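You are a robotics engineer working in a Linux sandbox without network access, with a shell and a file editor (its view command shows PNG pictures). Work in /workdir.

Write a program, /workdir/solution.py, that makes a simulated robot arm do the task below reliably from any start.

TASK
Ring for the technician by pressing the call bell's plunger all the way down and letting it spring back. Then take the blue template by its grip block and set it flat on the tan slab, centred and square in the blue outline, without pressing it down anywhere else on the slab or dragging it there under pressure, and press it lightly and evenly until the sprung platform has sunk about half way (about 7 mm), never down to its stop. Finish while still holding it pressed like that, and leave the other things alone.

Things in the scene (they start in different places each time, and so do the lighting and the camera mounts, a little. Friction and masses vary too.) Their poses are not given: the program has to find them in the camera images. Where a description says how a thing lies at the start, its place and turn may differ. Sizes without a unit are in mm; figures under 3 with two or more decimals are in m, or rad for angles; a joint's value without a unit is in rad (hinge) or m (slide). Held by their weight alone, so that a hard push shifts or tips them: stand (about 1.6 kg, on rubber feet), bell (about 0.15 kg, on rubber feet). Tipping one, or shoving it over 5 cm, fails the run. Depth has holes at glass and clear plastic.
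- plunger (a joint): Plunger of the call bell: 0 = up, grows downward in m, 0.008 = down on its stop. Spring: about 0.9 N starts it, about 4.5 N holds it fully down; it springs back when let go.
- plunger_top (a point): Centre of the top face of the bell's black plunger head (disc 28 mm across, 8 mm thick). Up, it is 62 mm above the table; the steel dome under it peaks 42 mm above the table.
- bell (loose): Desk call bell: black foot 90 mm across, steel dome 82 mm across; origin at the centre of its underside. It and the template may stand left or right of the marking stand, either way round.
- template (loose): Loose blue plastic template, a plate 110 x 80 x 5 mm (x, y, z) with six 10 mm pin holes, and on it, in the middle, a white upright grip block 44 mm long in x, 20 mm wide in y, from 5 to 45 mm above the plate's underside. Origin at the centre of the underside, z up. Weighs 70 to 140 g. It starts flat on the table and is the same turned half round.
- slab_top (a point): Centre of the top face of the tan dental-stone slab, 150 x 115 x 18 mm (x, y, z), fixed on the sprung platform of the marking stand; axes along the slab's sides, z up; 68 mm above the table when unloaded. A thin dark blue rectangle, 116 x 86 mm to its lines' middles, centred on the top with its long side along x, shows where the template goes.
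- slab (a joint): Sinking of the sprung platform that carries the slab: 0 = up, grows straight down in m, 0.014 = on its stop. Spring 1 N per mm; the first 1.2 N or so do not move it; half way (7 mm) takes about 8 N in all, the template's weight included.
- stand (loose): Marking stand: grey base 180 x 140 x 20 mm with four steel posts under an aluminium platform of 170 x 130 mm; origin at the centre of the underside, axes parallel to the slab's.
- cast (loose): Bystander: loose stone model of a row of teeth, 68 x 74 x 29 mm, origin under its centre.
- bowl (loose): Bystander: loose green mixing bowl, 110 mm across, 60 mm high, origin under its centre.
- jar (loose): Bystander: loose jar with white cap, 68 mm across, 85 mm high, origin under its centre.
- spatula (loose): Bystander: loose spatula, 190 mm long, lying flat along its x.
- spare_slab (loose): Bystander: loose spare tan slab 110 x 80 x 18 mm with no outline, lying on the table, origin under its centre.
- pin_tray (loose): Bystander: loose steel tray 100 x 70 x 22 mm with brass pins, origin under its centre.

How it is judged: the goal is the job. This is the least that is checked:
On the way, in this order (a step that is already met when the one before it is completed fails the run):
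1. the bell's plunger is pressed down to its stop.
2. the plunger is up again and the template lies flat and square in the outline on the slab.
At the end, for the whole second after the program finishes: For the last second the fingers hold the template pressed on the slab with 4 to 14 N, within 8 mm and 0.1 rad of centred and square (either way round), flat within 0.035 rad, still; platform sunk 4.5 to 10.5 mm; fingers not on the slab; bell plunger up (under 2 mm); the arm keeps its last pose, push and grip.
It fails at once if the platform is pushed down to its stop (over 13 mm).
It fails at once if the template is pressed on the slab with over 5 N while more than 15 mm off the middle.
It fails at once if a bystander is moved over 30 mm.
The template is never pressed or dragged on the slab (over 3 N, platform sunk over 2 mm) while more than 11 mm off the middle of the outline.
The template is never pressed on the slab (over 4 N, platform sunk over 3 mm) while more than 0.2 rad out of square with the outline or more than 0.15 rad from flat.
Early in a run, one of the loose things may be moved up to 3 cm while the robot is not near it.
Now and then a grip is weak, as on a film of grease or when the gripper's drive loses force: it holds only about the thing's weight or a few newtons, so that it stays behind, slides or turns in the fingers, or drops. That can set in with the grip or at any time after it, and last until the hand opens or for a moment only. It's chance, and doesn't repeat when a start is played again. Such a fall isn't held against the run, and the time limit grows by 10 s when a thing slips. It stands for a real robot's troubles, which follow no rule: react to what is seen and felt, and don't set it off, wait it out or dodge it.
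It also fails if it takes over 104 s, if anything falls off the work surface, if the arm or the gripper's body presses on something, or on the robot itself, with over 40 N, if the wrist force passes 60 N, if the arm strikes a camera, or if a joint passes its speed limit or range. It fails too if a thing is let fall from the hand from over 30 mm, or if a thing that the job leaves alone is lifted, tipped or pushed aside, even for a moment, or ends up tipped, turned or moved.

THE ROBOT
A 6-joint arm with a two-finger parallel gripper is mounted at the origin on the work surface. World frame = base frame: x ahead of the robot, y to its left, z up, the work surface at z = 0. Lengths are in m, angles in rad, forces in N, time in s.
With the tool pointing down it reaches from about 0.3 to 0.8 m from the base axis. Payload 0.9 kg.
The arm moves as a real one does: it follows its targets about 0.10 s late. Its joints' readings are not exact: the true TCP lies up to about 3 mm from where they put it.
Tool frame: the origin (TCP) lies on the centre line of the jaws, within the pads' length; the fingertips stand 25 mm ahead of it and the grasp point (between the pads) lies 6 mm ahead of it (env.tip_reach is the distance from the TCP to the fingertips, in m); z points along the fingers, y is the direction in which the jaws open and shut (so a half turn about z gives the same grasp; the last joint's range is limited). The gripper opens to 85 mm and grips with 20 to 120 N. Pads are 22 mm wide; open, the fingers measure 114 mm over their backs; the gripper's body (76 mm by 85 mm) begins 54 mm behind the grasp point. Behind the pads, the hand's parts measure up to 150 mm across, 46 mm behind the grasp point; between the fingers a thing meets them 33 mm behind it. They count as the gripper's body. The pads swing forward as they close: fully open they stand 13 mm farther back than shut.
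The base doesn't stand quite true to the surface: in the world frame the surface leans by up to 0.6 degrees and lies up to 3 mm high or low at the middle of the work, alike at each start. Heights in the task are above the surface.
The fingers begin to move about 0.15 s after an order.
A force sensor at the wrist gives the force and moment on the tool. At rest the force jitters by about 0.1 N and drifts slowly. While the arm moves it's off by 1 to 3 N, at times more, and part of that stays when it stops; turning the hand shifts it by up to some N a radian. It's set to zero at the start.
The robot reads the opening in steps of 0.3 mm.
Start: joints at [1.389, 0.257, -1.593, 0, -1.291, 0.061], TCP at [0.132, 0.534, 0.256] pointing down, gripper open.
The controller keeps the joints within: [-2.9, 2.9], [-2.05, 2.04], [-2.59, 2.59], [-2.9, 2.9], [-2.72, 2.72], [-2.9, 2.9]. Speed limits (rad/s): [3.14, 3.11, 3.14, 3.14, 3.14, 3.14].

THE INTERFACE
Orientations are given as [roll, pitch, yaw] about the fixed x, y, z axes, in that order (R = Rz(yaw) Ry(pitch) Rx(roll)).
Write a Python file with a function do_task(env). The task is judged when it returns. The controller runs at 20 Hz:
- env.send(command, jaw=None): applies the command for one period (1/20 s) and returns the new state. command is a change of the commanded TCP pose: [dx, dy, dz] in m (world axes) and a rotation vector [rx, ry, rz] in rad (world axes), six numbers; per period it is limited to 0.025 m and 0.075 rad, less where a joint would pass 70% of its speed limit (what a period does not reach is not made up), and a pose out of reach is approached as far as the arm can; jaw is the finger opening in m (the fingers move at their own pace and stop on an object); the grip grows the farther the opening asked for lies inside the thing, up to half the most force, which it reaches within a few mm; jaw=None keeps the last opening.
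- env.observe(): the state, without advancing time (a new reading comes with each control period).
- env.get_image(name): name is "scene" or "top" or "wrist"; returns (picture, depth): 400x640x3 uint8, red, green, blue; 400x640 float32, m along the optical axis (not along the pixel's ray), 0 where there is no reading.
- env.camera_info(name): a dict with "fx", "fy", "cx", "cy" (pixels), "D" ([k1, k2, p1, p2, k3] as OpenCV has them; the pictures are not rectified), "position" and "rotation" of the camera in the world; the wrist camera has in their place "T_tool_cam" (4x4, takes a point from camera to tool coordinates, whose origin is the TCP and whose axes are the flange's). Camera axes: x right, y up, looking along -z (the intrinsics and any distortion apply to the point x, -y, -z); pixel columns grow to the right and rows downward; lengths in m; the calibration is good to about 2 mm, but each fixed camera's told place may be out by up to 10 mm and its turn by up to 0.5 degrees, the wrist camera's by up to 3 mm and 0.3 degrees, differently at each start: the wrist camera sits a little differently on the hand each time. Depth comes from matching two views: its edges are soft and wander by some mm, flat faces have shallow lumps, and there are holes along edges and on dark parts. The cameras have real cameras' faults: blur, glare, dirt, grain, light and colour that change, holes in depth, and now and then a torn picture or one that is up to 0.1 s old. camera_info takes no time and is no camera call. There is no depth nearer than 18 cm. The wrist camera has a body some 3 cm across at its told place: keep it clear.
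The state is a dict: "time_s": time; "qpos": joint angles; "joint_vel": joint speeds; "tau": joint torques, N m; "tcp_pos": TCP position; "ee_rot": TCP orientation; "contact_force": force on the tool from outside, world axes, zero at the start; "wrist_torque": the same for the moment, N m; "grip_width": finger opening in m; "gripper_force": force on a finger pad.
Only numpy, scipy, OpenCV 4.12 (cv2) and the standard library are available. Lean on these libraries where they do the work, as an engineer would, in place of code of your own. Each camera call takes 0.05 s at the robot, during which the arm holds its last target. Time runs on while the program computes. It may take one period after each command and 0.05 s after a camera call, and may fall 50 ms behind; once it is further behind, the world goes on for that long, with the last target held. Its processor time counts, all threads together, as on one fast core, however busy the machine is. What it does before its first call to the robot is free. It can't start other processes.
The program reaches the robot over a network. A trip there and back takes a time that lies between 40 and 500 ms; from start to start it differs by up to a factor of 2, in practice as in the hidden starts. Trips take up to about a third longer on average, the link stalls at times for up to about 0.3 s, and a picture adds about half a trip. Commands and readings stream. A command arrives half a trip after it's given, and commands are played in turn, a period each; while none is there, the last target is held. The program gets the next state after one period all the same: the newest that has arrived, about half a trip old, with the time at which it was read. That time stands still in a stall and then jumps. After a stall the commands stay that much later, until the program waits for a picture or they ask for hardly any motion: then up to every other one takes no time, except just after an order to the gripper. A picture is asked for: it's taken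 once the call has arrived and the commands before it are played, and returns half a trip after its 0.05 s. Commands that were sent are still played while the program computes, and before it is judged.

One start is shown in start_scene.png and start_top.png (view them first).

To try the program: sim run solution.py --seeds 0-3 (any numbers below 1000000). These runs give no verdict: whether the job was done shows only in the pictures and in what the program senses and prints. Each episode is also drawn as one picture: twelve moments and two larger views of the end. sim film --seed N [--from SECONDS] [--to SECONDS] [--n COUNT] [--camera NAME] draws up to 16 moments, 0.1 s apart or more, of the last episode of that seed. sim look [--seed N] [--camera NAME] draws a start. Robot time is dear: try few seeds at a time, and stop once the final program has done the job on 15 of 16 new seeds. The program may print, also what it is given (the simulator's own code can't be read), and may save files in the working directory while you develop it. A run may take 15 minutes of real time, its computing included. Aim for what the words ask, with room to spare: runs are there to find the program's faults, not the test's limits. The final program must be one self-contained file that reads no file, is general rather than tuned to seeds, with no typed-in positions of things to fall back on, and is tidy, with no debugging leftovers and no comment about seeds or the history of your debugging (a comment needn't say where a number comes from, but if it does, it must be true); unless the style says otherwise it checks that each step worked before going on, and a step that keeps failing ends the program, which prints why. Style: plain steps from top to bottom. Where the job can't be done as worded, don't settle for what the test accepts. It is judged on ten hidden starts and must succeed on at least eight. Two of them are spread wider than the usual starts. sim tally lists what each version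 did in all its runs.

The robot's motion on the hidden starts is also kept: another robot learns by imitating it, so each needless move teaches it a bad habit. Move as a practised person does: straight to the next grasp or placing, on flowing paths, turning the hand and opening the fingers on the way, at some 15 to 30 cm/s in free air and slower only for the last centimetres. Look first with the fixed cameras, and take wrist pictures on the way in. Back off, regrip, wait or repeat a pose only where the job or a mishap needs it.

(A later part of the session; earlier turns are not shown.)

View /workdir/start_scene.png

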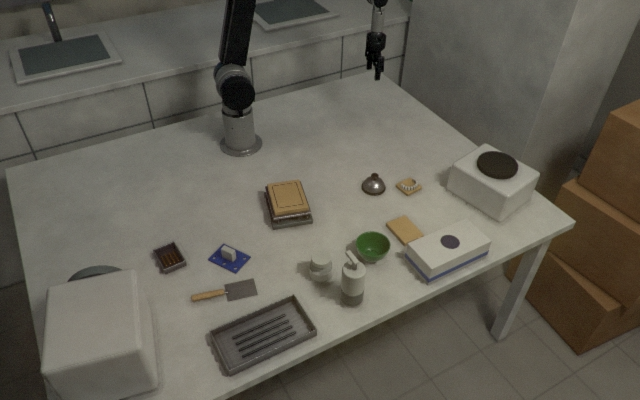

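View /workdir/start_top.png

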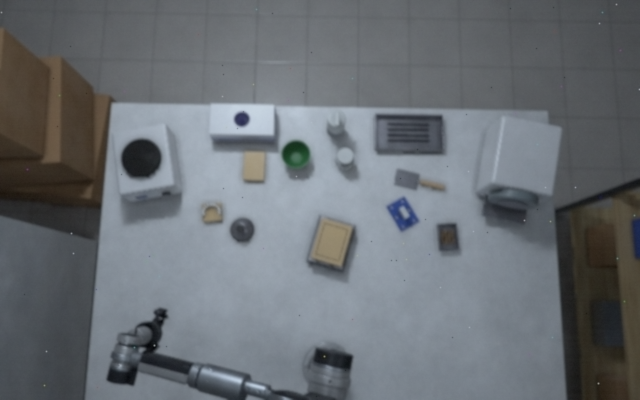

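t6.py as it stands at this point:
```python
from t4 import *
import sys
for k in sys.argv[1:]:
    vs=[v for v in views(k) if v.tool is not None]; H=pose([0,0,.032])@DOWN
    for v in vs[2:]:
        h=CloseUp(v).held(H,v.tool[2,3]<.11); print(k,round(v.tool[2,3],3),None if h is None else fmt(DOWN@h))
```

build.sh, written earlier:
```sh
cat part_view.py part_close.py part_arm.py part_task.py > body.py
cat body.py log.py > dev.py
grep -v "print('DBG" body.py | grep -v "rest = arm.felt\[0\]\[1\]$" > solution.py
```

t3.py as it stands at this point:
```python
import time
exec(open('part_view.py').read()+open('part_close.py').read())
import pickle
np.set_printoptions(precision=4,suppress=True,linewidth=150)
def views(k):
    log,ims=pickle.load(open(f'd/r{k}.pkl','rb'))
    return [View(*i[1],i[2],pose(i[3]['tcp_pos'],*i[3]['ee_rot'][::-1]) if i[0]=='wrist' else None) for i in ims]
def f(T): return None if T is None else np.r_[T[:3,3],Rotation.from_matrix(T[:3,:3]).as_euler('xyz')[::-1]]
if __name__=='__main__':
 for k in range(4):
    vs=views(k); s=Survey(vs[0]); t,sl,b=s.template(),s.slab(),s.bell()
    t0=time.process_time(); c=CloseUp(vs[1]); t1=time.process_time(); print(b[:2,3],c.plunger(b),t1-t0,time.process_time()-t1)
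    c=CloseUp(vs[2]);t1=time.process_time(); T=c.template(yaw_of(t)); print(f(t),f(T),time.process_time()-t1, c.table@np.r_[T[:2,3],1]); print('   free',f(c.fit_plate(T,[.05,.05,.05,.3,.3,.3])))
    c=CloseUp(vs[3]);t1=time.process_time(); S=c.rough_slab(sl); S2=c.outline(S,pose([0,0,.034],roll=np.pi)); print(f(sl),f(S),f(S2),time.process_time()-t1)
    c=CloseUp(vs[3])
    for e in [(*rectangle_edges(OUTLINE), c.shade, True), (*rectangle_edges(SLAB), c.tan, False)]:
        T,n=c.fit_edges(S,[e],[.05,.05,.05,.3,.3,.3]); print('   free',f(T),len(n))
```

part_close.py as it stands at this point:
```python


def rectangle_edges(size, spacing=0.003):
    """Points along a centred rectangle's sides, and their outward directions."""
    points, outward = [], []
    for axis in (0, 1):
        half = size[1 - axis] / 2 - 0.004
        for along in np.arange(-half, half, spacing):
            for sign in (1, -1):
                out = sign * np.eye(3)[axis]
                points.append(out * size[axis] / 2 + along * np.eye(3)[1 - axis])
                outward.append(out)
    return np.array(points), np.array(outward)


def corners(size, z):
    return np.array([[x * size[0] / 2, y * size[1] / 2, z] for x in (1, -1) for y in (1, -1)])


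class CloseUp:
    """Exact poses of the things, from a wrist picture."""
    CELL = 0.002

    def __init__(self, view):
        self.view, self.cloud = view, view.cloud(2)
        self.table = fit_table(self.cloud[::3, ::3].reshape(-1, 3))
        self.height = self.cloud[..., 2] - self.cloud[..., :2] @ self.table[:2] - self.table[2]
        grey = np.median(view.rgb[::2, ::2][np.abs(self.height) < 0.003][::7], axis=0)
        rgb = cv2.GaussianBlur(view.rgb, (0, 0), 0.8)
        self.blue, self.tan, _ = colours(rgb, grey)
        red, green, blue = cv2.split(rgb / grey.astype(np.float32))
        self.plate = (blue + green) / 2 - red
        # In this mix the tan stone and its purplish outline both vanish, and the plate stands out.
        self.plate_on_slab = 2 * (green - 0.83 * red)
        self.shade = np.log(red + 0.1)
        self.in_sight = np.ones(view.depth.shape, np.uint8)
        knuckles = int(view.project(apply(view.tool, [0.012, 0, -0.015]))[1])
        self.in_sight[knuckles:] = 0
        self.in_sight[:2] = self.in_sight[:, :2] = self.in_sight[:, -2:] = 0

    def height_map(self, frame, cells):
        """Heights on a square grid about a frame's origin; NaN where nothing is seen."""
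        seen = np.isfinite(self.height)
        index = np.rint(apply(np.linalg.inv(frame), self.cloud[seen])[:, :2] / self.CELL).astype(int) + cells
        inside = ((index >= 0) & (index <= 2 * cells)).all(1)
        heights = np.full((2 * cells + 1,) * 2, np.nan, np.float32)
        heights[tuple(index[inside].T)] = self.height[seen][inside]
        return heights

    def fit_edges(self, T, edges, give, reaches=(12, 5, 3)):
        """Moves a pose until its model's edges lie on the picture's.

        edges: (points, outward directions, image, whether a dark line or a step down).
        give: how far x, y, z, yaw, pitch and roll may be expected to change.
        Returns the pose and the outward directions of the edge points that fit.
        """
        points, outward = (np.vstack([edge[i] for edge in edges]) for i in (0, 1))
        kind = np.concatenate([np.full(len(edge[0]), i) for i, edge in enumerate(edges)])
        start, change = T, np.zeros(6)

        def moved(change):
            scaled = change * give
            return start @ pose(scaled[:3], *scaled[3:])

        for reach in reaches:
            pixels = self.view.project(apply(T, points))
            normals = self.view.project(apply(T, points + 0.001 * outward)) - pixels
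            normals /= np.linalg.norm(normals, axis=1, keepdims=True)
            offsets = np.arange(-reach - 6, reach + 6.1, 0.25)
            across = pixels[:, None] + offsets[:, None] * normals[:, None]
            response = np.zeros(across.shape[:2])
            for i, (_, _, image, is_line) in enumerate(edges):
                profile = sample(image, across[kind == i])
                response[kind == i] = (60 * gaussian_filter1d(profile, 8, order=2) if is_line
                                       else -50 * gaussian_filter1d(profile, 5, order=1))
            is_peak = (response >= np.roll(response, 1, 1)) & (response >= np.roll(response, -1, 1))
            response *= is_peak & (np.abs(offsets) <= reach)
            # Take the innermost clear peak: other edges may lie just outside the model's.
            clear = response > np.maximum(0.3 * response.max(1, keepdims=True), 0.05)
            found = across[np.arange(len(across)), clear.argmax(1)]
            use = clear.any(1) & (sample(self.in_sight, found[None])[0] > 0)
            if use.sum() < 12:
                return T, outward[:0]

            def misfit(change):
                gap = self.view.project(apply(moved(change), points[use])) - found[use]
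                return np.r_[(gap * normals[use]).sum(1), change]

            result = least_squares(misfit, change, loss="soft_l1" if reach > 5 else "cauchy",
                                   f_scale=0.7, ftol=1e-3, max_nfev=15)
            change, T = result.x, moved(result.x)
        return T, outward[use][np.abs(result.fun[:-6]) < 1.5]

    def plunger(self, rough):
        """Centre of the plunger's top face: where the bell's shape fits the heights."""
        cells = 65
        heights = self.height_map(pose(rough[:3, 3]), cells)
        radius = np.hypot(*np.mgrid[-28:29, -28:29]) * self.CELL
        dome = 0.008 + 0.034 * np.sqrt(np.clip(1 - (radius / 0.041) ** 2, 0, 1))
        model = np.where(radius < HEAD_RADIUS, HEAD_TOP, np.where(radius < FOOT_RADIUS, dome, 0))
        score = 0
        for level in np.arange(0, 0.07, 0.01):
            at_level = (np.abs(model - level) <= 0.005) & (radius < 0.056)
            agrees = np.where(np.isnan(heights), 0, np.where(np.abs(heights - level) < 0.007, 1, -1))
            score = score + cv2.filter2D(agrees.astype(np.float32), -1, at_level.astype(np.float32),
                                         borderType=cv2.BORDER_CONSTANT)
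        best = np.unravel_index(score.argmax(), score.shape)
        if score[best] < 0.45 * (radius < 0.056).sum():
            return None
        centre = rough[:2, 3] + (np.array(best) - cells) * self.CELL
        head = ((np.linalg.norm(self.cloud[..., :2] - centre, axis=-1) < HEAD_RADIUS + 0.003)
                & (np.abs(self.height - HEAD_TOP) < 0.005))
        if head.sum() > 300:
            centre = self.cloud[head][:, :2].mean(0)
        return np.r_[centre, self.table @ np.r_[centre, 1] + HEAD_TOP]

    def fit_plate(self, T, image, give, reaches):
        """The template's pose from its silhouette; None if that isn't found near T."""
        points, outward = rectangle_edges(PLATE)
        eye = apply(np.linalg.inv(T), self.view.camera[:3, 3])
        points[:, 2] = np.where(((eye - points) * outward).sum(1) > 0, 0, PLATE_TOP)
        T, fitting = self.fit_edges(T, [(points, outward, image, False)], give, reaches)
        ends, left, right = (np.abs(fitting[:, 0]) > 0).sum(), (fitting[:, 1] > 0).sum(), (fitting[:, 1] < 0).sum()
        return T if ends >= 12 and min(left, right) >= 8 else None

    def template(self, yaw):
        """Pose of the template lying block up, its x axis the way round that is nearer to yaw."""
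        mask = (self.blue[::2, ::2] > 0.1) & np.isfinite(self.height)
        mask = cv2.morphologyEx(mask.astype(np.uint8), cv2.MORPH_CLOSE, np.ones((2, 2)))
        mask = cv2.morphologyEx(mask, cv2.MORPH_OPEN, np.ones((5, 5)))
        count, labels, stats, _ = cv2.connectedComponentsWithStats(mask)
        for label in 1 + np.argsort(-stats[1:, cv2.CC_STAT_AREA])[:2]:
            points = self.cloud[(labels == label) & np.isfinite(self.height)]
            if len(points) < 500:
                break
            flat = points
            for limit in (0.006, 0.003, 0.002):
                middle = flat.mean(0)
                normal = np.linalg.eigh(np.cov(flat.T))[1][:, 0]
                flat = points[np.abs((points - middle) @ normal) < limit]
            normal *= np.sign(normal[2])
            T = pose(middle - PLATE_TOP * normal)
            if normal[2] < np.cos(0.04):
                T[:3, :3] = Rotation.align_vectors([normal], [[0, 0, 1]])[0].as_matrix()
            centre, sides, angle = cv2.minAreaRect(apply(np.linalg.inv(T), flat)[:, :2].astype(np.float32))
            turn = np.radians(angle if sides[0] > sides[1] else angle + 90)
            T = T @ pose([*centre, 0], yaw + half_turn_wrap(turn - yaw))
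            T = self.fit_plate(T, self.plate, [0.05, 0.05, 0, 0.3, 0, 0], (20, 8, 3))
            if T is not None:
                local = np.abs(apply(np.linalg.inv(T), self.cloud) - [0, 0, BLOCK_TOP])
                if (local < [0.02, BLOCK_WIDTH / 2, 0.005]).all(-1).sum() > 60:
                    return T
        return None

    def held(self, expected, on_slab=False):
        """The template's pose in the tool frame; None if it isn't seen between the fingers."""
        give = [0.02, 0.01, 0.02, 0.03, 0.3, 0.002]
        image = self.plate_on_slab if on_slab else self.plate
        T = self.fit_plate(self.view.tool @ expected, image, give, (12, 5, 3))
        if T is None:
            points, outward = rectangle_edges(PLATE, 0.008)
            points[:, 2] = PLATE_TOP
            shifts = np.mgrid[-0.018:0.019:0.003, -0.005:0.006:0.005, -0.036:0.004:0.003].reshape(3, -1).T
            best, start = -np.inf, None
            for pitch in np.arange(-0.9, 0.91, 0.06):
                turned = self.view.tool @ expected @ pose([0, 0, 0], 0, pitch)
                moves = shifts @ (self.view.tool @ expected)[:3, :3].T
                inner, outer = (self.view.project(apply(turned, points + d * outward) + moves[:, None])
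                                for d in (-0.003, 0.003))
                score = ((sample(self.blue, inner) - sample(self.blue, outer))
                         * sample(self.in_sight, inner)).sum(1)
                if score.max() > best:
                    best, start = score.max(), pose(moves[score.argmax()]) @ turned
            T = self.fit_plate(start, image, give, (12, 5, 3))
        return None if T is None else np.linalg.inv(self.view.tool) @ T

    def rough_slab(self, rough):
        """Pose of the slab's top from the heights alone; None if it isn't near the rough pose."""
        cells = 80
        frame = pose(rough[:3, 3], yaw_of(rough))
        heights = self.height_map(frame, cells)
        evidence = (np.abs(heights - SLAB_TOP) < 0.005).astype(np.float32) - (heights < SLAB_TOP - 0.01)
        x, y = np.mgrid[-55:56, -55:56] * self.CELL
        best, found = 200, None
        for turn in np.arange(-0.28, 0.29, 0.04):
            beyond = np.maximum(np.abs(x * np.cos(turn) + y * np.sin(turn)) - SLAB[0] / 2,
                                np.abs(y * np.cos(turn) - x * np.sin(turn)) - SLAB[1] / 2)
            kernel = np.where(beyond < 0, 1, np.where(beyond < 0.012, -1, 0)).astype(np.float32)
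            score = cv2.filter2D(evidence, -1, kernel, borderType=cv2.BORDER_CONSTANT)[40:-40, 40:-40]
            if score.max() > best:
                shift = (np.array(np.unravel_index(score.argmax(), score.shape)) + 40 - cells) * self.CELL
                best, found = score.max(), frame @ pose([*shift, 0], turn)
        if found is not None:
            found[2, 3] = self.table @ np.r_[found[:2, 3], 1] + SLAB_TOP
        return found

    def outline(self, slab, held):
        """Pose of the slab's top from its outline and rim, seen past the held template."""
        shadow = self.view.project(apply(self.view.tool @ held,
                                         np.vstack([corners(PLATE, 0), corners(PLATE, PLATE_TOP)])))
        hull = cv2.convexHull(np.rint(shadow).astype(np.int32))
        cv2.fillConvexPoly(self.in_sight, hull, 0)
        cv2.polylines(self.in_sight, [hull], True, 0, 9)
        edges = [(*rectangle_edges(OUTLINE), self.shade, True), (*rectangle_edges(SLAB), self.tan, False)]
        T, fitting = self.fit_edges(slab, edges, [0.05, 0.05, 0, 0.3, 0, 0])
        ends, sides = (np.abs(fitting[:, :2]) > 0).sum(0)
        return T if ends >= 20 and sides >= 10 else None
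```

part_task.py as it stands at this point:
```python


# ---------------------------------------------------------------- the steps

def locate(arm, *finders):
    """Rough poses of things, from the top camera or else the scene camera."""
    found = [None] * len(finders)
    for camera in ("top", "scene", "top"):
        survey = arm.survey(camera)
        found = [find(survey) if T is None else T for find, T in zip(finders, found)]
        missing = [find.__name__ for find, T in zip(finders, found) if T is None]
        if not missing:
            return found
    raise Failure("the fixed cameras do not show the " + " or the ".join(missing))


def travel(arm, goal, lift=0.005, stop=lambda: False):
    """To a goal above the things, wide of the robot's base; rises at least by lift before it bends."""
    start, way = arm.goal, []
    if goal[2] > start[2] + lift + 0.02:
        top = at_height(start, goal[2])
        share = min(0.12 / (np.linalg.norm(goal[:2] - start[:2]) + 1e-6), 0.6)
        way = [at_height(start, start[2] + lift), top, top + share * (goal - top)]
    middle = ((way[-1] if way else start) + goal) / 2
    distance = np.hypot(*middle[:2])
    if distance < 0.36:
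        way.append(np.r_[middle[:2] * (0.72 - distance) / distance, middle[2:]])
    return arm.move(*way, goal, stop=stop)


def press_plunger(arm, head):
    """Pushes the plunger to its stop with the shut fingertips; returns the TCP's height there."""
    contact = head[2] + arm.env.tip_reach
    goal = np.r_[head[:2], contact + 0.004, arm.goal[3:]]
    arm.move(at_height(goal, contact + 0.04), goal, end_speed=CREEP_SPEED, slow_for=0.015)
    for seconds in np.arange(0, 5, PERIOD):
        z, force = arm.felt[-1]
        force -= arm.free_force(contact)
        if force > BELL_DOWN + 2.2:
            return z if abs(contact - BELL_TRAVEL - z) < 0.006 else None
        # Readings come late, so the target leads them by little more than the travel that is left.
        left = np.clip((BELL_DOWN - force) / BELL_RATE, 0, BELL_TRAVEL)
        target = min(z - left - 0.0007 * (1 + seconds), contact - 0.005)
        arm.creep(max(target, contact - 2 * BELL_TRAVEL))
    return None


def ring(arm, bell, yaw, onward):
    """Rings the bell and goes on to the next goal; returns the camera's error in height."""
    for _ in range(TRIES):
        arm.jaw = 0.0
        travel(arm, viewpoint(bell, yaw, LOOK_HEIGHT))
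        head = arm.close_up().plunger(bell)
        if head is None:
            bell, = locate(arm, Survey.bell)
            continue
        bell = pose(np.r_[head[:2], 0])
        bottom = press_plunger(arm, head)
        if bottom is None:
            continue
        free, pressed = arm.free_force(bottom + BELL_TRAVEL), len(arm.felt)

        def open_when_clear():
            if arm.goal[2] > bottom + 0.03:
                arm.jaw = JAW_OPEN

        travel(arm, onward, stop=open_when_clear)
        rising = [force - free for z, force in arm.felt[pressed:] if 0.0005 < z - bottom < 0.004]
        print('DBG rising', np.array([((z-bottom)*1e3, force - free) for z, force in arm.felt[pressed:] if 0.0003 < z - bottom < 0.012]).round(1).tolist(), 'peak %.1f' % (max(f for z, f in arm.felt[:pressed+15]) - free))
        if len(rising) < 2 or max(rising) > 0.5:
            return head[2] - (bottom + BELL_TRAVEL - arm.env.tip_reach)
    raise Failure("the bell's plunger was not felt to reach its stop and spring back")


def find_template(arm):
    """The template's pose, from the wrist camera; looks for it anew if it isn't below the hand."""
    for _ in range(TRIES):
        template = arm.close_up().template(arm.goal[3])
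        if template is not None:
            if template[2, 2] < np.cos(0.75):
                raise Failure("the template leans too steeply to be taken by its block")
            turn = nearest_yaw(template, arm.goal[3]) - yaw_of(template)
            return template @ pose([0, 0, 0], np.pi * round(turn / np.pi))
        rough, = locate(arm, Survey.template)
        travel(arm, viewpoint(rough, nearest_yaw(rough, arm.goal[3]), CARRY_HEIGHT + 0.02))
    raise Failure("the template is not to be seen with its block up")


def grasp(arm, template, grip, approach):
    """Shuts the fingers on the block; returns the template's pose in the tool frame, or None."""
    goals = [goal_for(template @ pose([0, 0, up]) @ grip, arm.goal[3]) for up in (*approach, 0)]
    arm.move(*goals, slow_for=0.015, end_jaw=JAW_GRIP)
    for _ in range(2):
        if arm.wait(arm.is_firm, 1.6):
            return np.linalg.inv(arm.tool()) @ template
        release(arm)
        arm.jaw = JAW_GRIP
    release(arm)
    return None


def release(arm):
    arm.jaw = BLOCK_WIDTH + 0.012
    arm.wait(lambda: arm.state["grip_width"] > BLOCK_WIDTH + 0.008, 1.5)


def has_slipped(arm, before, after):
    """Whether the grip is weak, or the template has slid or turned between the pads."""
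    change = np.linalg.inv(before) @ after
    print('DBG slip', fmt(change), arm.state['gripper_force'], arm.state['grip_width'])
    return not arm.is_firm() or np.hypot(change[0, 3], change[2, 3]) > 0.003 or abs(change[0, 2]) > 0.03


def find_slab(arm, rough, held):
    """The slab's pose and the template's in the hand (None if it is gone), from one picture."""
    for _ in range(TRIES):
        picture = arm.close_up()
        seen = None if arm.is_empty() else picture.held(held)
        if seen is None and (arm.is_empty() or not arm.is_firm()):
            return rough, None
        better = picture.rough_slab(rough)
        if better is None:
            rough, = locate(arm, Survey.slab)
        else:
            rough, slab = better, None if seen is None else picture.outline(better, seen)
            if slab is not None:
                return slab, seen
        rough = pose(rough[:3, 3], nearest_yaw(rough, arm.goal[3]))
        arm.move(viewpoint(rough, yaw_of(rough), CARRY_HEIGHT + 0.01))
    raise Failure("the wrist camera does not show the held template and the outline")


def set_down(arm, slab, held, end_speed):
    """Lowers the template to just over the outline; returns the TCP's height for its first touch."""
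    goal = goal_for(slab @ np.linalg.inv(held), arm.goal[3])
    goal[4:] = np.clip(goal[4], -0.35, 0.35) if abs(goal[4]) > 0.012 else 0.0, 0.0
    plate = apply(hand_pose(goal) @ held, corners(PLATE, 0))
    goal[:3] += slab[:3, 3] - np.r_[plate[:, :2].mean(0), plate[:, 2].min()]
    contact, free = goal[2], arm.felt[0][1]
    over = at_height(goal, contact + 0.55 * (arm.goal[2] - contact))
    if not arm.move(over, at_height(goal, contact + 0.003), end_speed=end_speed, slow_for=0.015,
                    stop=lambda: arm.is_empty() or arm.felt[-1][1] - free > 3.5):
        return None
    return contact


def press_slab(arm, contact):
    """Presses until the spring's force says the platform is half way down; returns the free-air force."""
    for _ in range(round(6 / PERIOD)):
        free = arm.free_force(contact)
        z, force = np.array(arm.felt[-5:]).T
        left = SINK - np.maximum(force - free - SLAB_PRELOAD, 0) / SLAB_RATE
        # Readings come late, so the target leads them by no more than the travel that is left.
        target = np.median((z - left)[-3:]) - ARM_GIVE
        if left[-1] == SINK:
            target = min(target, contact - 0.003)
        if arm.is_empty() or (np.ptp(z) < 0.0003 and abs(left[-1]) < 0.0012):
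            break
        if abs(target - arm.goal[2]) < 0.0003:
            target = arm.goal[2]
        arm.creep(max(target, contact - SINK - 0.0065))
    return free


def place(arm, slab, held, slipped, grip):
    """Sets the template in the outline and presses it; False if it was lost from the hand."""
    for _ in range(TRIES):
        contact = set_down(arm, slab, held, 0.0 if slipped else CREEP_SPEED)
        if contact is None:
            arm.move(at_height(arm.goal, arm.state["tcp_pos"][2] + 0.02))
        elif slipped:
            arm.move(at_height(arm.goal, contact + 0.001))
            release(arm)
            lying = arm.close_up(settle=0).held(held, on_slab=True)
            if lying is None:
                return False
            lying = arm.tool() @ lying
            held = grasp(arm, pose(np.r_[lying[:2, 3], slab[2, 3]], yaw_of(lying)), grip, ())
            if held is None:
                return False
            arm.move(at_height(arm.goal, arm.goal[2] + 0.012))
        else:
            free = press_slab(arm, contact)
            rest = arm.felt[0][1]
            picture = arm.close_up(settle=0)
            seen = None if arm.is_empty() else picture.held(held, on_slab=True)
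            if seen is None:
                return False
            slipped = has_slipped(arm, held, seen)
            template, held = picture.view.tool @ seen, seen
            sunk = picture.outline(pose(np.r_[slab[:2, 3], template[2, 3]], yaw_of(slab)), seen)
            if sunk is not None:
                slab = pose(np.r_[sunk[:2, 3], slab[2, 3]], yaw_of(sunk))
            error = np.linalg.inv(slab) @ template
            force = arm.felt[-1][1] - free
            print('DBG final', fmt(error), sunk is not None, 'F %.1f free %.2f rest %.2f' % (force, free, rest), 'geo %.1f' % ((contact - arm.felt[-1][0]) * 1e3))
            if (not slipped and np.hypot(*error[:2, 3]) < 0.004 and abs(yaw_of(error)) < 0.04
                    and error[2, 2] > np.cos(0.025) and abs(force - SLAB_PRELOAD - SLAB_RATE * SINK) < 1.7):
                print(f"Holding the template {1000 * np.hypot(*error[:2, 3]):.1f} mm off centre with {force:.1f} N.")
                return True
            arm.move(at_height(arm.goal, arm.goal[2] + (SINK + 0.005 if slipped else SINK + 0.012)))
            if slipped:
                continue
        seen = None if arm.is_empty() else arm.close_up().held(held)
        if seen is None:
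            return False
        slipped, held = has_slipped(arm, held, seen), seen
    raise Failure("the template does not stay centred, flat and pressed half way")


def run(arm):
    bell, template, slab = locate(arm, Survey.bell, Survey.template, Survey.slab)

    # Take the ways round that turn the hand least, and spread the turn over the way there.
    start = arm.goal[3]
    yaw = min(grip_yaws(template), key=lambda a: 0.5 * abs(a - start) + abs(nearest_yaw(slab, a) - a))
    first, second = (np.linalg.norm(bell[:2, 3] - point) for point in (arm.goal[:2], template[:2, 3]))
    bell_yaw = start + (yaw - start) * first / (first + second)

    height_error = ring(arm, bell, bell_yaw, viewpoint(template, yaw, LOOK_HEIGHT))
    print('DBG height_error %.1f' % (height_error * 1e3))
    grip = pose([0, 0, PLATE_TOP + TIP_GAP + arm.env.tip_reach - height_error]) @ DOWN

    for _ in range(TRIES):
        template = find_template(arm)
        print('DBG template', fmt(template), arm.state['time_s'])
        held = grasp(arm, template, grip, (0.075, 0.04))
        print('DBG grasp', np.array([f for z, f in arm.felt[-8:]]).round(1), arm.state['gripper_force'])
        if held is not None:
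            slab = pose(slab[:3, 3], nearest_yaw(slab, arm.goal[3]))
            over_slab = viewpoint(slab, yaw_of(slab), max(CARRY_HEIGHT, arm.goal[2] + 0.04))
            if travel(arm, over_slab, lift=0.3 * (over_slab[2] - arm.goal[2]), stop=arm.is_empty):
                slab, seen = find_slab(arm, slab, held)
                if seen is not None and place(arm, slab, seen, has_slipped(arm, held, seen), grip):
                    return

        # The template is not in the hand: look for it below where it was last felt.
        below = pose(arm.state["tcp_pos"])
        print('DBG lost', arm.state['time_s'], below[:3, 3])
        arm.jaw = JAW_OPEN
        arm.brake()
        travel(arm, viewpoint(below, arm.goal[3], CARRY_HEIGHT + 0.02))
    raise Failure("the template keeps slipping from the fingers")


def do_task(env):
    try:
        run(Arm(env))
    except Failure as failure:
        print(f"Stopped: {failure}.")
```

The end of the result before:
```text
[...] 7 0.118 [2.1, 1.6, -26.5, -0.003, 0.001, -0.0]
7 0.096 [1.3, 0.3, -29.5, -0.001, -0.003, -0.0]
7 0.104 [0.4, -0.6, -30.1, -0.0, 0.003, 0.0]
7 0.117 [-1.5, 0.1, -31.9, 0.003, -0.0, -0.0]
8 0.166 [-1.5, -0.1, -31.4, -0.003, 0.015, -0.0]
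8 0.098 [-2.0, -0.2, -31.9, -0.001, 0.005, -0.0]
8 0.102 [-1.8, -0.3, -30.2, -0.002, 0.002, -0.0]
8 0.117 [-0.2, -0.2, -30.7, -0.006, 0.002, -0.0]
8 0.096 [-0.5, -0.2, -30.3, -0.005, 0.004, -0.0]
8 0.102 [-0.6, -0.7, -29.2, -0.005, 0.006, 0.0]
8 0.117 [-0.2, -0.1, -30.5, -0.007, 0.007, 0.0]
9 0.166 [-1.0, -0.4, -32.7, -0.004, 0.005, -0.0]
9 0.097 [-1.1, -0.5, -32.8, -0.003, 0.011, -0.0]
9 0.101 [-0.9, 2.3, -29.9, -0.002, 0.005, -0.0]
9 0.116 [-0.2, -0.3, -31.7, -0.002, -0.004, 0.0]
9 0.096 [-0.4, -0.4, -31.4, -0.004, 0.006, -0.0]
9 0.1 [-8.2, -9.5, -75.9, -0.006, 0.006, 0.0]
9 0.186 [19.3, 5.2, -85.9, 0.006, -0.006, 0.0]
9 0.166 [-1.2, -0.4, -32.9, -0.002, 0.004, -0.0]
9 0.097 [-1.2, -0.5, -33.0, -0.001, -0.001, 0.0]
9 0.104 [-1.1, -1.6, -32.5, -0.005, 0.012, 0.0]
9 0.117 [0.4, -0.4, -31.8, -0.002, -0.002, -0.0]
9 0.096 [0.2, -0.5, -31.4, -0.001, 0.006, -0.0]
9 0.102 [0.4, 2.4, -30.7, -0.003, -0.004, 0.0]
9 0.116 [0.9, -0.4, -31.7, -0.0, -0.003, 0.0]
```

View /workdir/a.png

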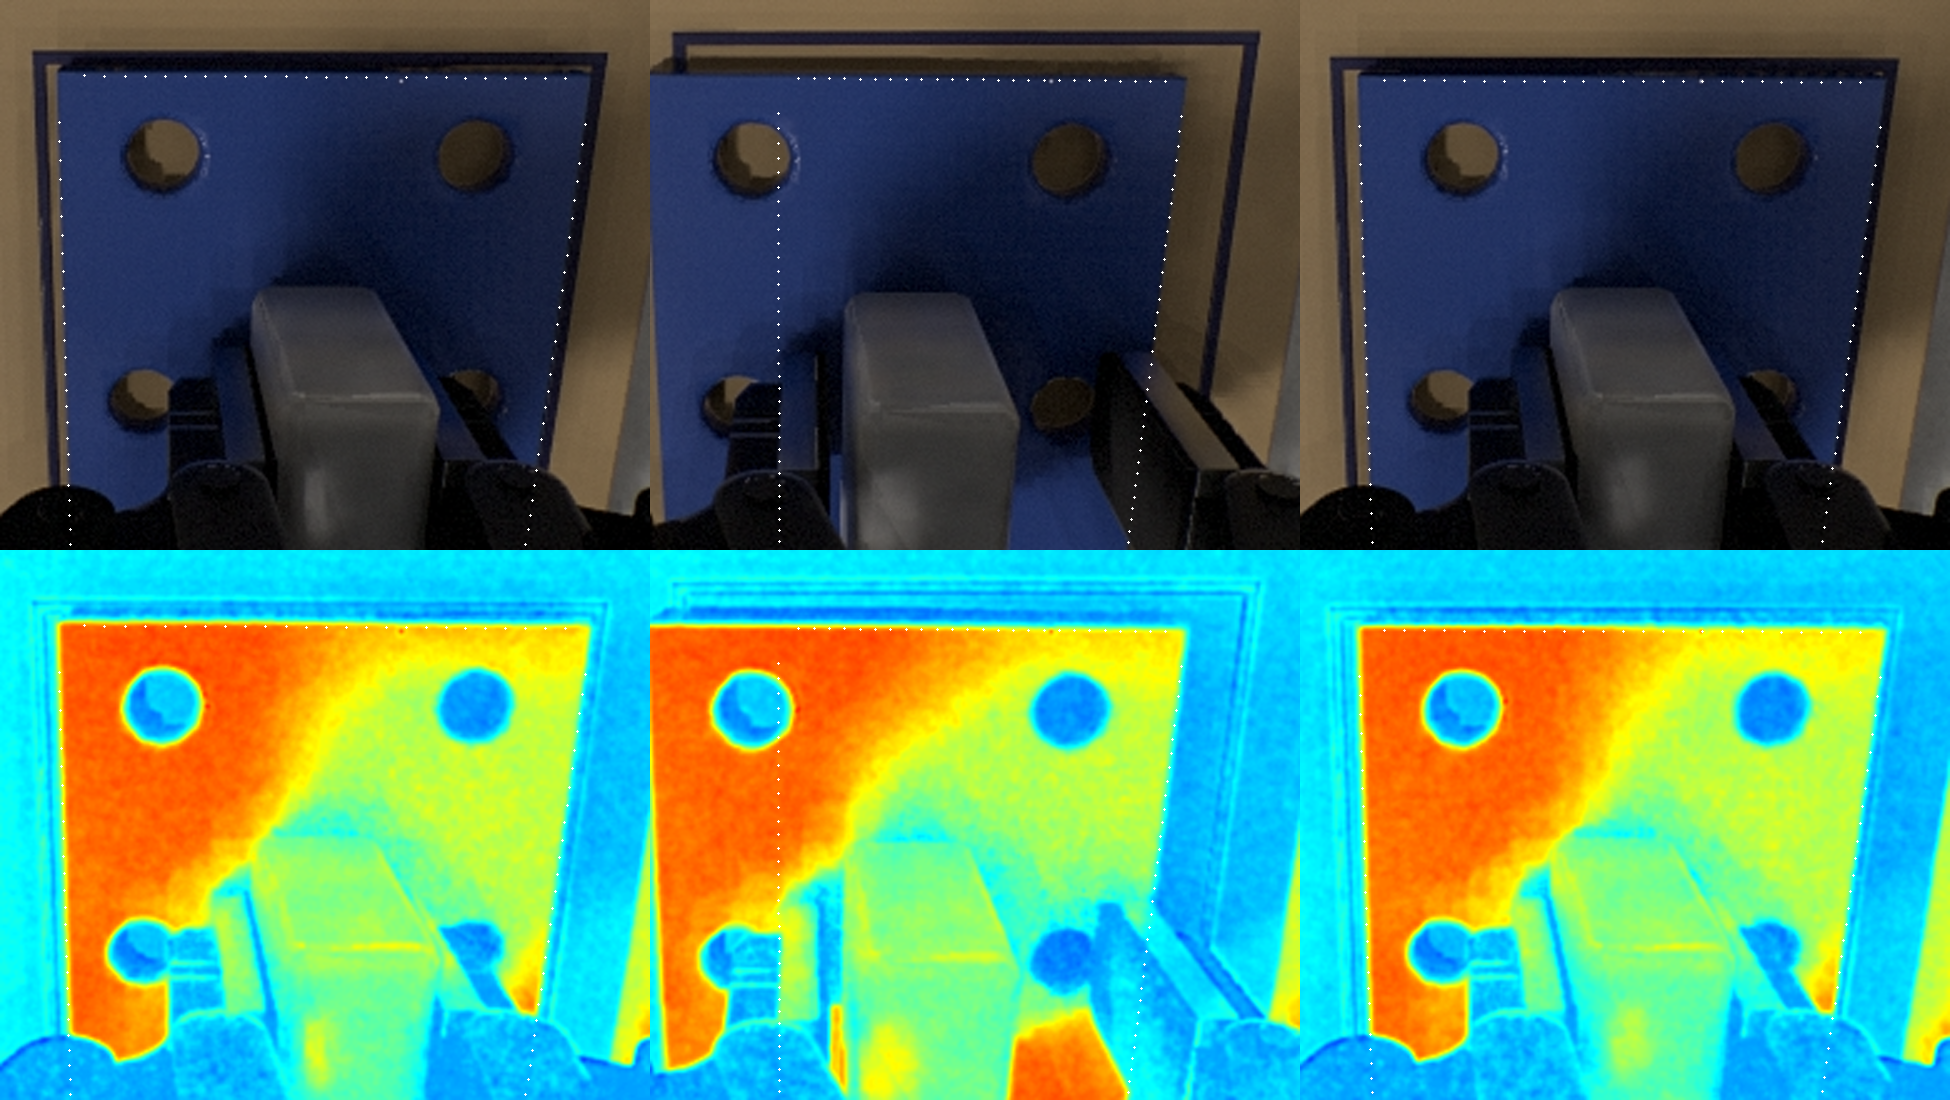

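```bash
cd /workdir; python3 - <<'E'
s=open('part_close.py').read()
s=s.replace('''        Returns the pose and the outward directions of the edge points that fit.
''','''        Returns the pose and the outward directions of the edge points that fit: none unless most do.
''')
s=s.replace('''        return T, outward[use][np.abs(result.fun[:-6]) < 1.5]
''','''        fitting = outward[use][np.abs(result.fun[:-6]) < 1.5]
        return T, fitting if len(fitting) > share * sample(self.in_sight, pixels[None]).sum() else fitting[:0]
''').replace("def fit_edges(self, T, edges, give, reaches=(12, 5, 3)):","def fit_edges(self, T, edges, give, reaches, share):")
s=s.replace("none unless most do.","none, if they\n        are less than the given share of those in sight.")
s=s.replace("image, False)], give, reaches)","image, False)], give, reaches, 0.6)").replace("edges, [0.05, 0.05, 0, 0.3, 0, 0])","edges, [0.05, 0.05, 0, 0.3, 0, 0], (12, 5, 3), 0.3)")
s=s.replace('''        return None if T is None else np.linalg.inv(self.view.tool) @ T
''','''        if T is None:
            return None
        T = np.linalg.inv(self.view.tool) @ T
        return T if abs(T[1, 3]) < 0.012 and 0.02 < T[2, 3] < 0.072 else None
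''')
open('part_close.py','w').write(s)
s=open('part_task.py').read()
s=s.replace("abs(goal[4]) > 0.012","abs(goal[4]) > 0.02")
open('part_task.py','w').write(s)
E
sh build.sh; python3 t6.py 4 5 6 7 8 9 | grep None; sim run dev.py --seeds 2-5
```

```text
9 0.1 None
9 0.186 None
seed 2: ran (20.55 s, 0.3 s of it while the program computed)
  peaks (forces smoothed over 0.04 s; joint_speed as a share of its limit): {'wrist_N': 15.02, 'joint_speed': 0.25}
  printed:
    DBG rising [[1.4, 2.9], [2.3, 2.6], [6.1, 0.2]] peak 15.4
    DBG height_error 0.3
    DBG template [617.6, 299.9, 4.2, 1.188, 0.0, 0.0] 10.9417
    DBG grasp [ 0.  -0.1  0.4  0.2 -0.1 -0.5  0.4  4.9] 60.972830057144165
    DBG slip [-1.1, 0.4, -0.1, -0.002, 0.012, -0.0] 60.01200199127197 0.019403999999999998
    DBG slip [-0.4, -0.1, -0.4, 0.0, -0.006, -0.0] 60.961904525756836 0.019403999999999998
    DBG final [0.3, 0.2, -7.1, 0.0, 0.004, 0.0] True F 8.5 free -1.54 rest -1.35 geo 7.3
    Holding the template 0.3 mm off centre with 8.5 N.
    saved 13 t 18.9667
seed 3: ran (19.73 s, 0.37 s of it while the program computed)
  peaks (forces smoothed over 0.04 s; joint_speed as a share of its limit): {'wrist_N': 10.22, 'joint_speed': 0.24}
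  printed:
    DBG rising [[0.7, 3.2], [1.9, 2.3], [6.2, 0.1]] peak 10.1
    DBG height_error 0.8
    DBG template [372.6, 349.7, 5.0, 0.021, 0.0, 0.0] 10.725
    DBG grasp [-0.9 -0.5  0.1 -0.3 -0.1 -0.2 -0.4  4.5] 60.081456899642944
    DBG slip [0.2, 0.8, 0.4, 0.001, 0.004, -0.0] 59.636998772621155 0.019403999999999998
    DBG slip [-0.0, -0.1, -0.1, 0.002, -0.006, 0.0] 60.51556348800659 0.019403999999999998
    DBG final [1.0, 0.1, -7.2, 0.003, -0.004, 0.0] True F 8.4 free -1.51 rest -1.55 geo 7.2
    Holding the template 1.0 mm off centre with 8.4 N.
    saved 10 t 18.2583
seed 4: ran (19.22 s, 0.31 s of it while the program computed)
  peaks (forces smoothed over 0.04 s; joint_speed as a share of its limit): {'wrist_N': 7.76, 'joint_speed': 0.25}
  printed:
    DBG rising [[2.9, 1.8], [8.1, -0.1]] peak 7.6
    DBG height_error -2.1
    DBG template [562.0, 335.2, 1.7, 1.195, 0.0, 0.0] 10.4083
    DBG grasp [-0.5 -0.4  0.  -0.2 -0.2 -0.2 -0.2  2.6] 60.569801330566406
    DBG slip [-0.9, 0.8, -0.0, 0.006, 0.001, 0.0] 59.959362745285034 0.019403999999999998
    DBG slip [-0.5, -0.0, 0.1, -0.0, 0.003, 0.0] 60.88403105735779 0.019403999999999998
    DBG final [-0.4, 1.0, -6.0, 0.002, 0.003, 0.001] True F 8.1 free -1.24 rest -1.18 geo 6.2
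    Holding the template 1.1 mm off centre with 8.1 N.
    saved 11 t 17.8
seed 5: ran (19.82 s, 0.36 s of it while the program computed)
  peaks (forces smoothed over 0.04 s; joint_speed as a share of its limit): {'wrist_N': 21.52, 'joint_speed': 0.36}
  printed:
    DBG rising [[0.6, 3.0], [1.5, 3.8], [4.6, 1.0], [9.2, -1.0]] peak 21.7
    DBG height_error -0.7
    DBG template [526.0, -255.8, 4.3, 1.247, 0.0, 0.0] 9.45
    DBG grasp [-0.1 -0.2  0.3 -0.  -0.4 -0.6 -0.5  0.9] 60.69140553474426
    DBG slip [-1.0, -0.5, -0.1, -0.004, 0.003, -0.0] 60.26848912239075 0.019403999999999998
    DBG slip [-0.1, -0.1, -0.3, 0.0, 0.001, -0.0] 61.44675135612488 0.019403999999999998
    DBG final [0.6, 0.1, -6.4, 0.0, 0.003, 0.0] True F 8.4 free -1.03 rest -0.90 geo 6.3
    Holding the template 0.6 mm off centre with 8.4 N.
    saved 12 t 18.275
seed 2 drawn, picture: /workdir/pics/film_30_2.png
seed 3 drawn, picture: /workdir/pics/film_30_3.png
seed 4 drawn, picture: /workdir/pics/film_30_4.png
seed 5 drawn, picture: /workdir/pics/film_30_5.png
4 run
```

View /workdir/pics/film_30_5.png

```bash
cd /workdir; cat > t8.py <<'E'
import pickle,numpy as np,sys
import cv2
k=sys.argv[1]
log,ims=pickle.load(open(f'd/r{k}.pkl','rb'))
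g=np.array(ims[0][3]['tcp_pos'])
for i,(c,j,s) in enumerate(log):
    g=g+c[:3]
    if ims[1][4]+18<i<ims[1][4]+56: print(i,'%.2f'%s['time_s'],round(g[2]*1e3,1),round(s['tcp_pos'][2]*1e3,1),s['contact_force'].round(2))
print([int(np.linalg.norm(c[:3])*2000) for c,j,s in log]); print([(i[4],i[3]['time_s']) for i in ims])
E
python3 t8.py 12
```

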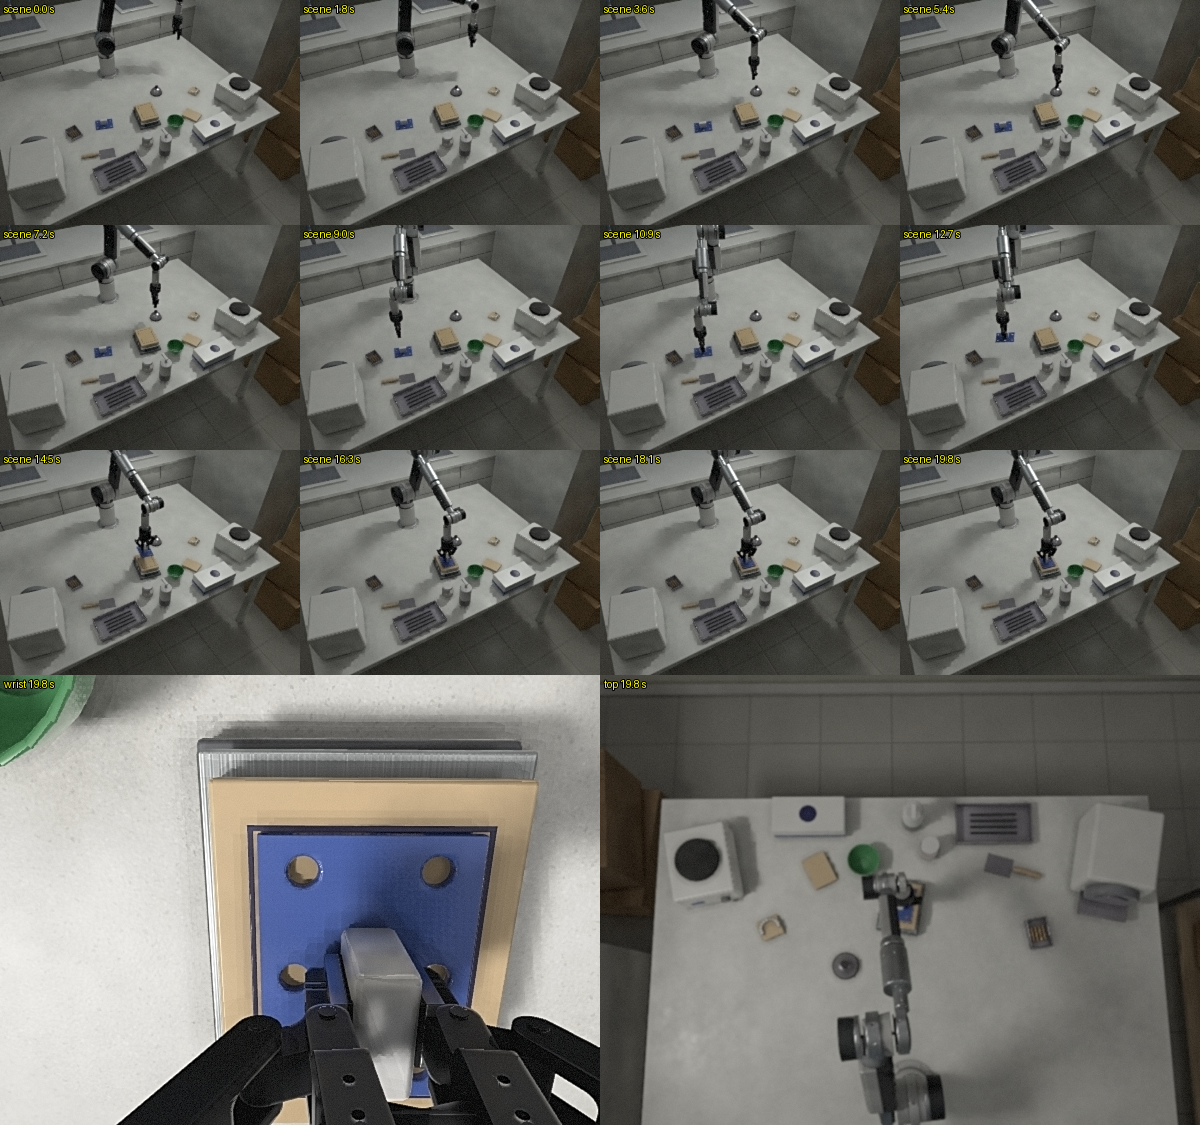

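```text
64 4.76 90.7 113.5 [ 0.12  0.8  -0.53]
65 4.78 89.8 112.1 [-0.53  0.05 -0.61]
66 4.80 88.9 110.3 [-0.15  0.11 -1.04]
67 4.85 88.0 107.4 [-0.21  0.63 -0.12]
68 4.95 87.1 101.4 [-0.07  0.45 -0.2 ]
69 4.99 86.2 98.9 [-0.22  0.09 -0.59]
70 5.04 86.2 96.7 [ 0.49  0.46 -0.59]
71 5.09 86.2 95.4 [ 0.19  0.32 -0.08]
72 5.11 86.2 95.2 [ 0.35  0.28 -0.01]
73 5.16 86.2 94.4 [ 0.65 -0.01  0.25]
74 5.20 85.5 93.7 [0.23 0.03 0.16]
75 5.24 84.8 93.0 [ 0.13 -0.15  0.27]
76 5.29 84.0 92.0 [ 0.14 -0.03 -0.11]
77 5.38 83.1 90.3 [ 0.6  -0.03  1.27]
78 5.42 82.2 89.7 [ 0.82 -0.16  1.7 ]
79 5.47 82.5 88.8 [ 0.69 -0.17  1.83]
80 5.52 81.8 87.8 [ 0.73 -0.3   2.36]
81 5.58 82.0 86.9 [1.45 0.03 2.58]
82 5.65 81.6 86.7 [ 1.23 -0.13  2.68]
83 5.70 81.5 86.7 [ 1.55 -0.25  2.84]
84 5.74 81.8 86.6 [ 1.45 -0.22  3.  ]
85 5.79 82.1 86.4 [ 1.52 -0.42  3.32]
86 5.84 82.6 85.9 [ 1.52 -0.32  3.67]
87 5.88 82.8 85.4 [ 1.45 -0.41  3.84]
88 5.92 82.6 84.6 [ 1.64 -0.16  4.09]
89 5.99 82.3 83.6 [ 0.62 -0.4  14.93]
90 6.04 83.1 83.4 [ 0.46 -0.51 18.88]
91 6.10 85.3 83.4 [-0.43 -0.69 19.24]
92 6.15 89.0 83.4 [-0.67 -1.05 19.36]
93 6.21 94.3 83.4 [-1.15 -1.4  20.08]
94 6.26 101.0 83.4 [-1.09 -1.36 21.49]
95 6.29 109.2 83.4 [-1.21 -1.36 21.33]
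96 6.34 118.7 83.4 [-1.2  -1.36 21.52]
97 6.39 127.5 83.4 [-1.24 -1.33 21.54]
98 6.44 134.9 83.4 [-1.08 -1.41 21.48]
99 6.50 141.1 83.4 [-1.17 -1.27 21.5 ]
100 6.55 146.3 83.4 [-1.3  -1.36 21.53]
[2, 3, 7, 10, 13, 16, 19, 22, 25, 27, 27, 27, 27, 27, 27, 27, 27, 27, 27, 27, 27, 27, 27, 27, 27, 27, 27, 27, 27, 27, 27, 27, 25, 22, 19, 16, 13, 10, 7, 3, 2, 0, 0, 0, 0, 1, 4, 7, 10, 13, 16, 17, 14, 11, 8, 6, 6, 6, 6, 3, 1, 1, 1, 1, 1, 1, 1, 1, 1, 1, 0, 0, 0, 0, 1, 1, 1, 1, 1, 0, 1, 0, 0, 0, 0, 0, 0, 0, 0, 0, 1, 4, 7, 10, 13, 16, 19, 17, 15, 15, 16, 19, 22, 25, 27, 27, 27, 27, 27, 27, 27, 27, 27, 27, 27, 27, 27, 27, 27, 27, 27, 27, 27, 27, 27, 27, 27, 27, 27, 27, 27, 25, 22, 19, 16, 13, 10, 4, 4, 4, 0, 0, 0, 0, 1, 4, 6, 9, 12, 15, 17, 20, 19, 16, 14, 14, 16, 17, 14, 11, 9, 6, 6, 6, 6, 4, 1, 0, 0, 0, 0, 0, 0, 0, 0, 0, 0, 0, 0, 0, 1, 4, 7, 10, 13, 16, 19, 22, 25, 27, 24, 21, 17, 16, 16, 17, 17, 17, 17, 17, 17, 17, 17, 17, 17, 17, 17, 17, 17, 17, 17, 17, 17, 17, 17, 17, 17, 17, 17, 17, 17, 16, 15, 13, 11, 9, 8, 6, 3, 2, 2, 0, 0, 0, 0, 1, 4, 7, 10, 12, 15, 16, 13, 11, 8, 6, 6, 6, 5, 3, 1, 1, 1, 1, 1, 1, 1, 0, 0, 0, 0, 0, 0, 0, 0, 1, 1, 1, 1, 1, 0, 0, 0, 0, 0, 0, 0, 1, 0, 0, 0, 0, 0, 0, 0, 0]
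[(0, 0.525), (45, 3.65), (144, 9.45), (235, 14.8417), (286, 18.2167)]
```

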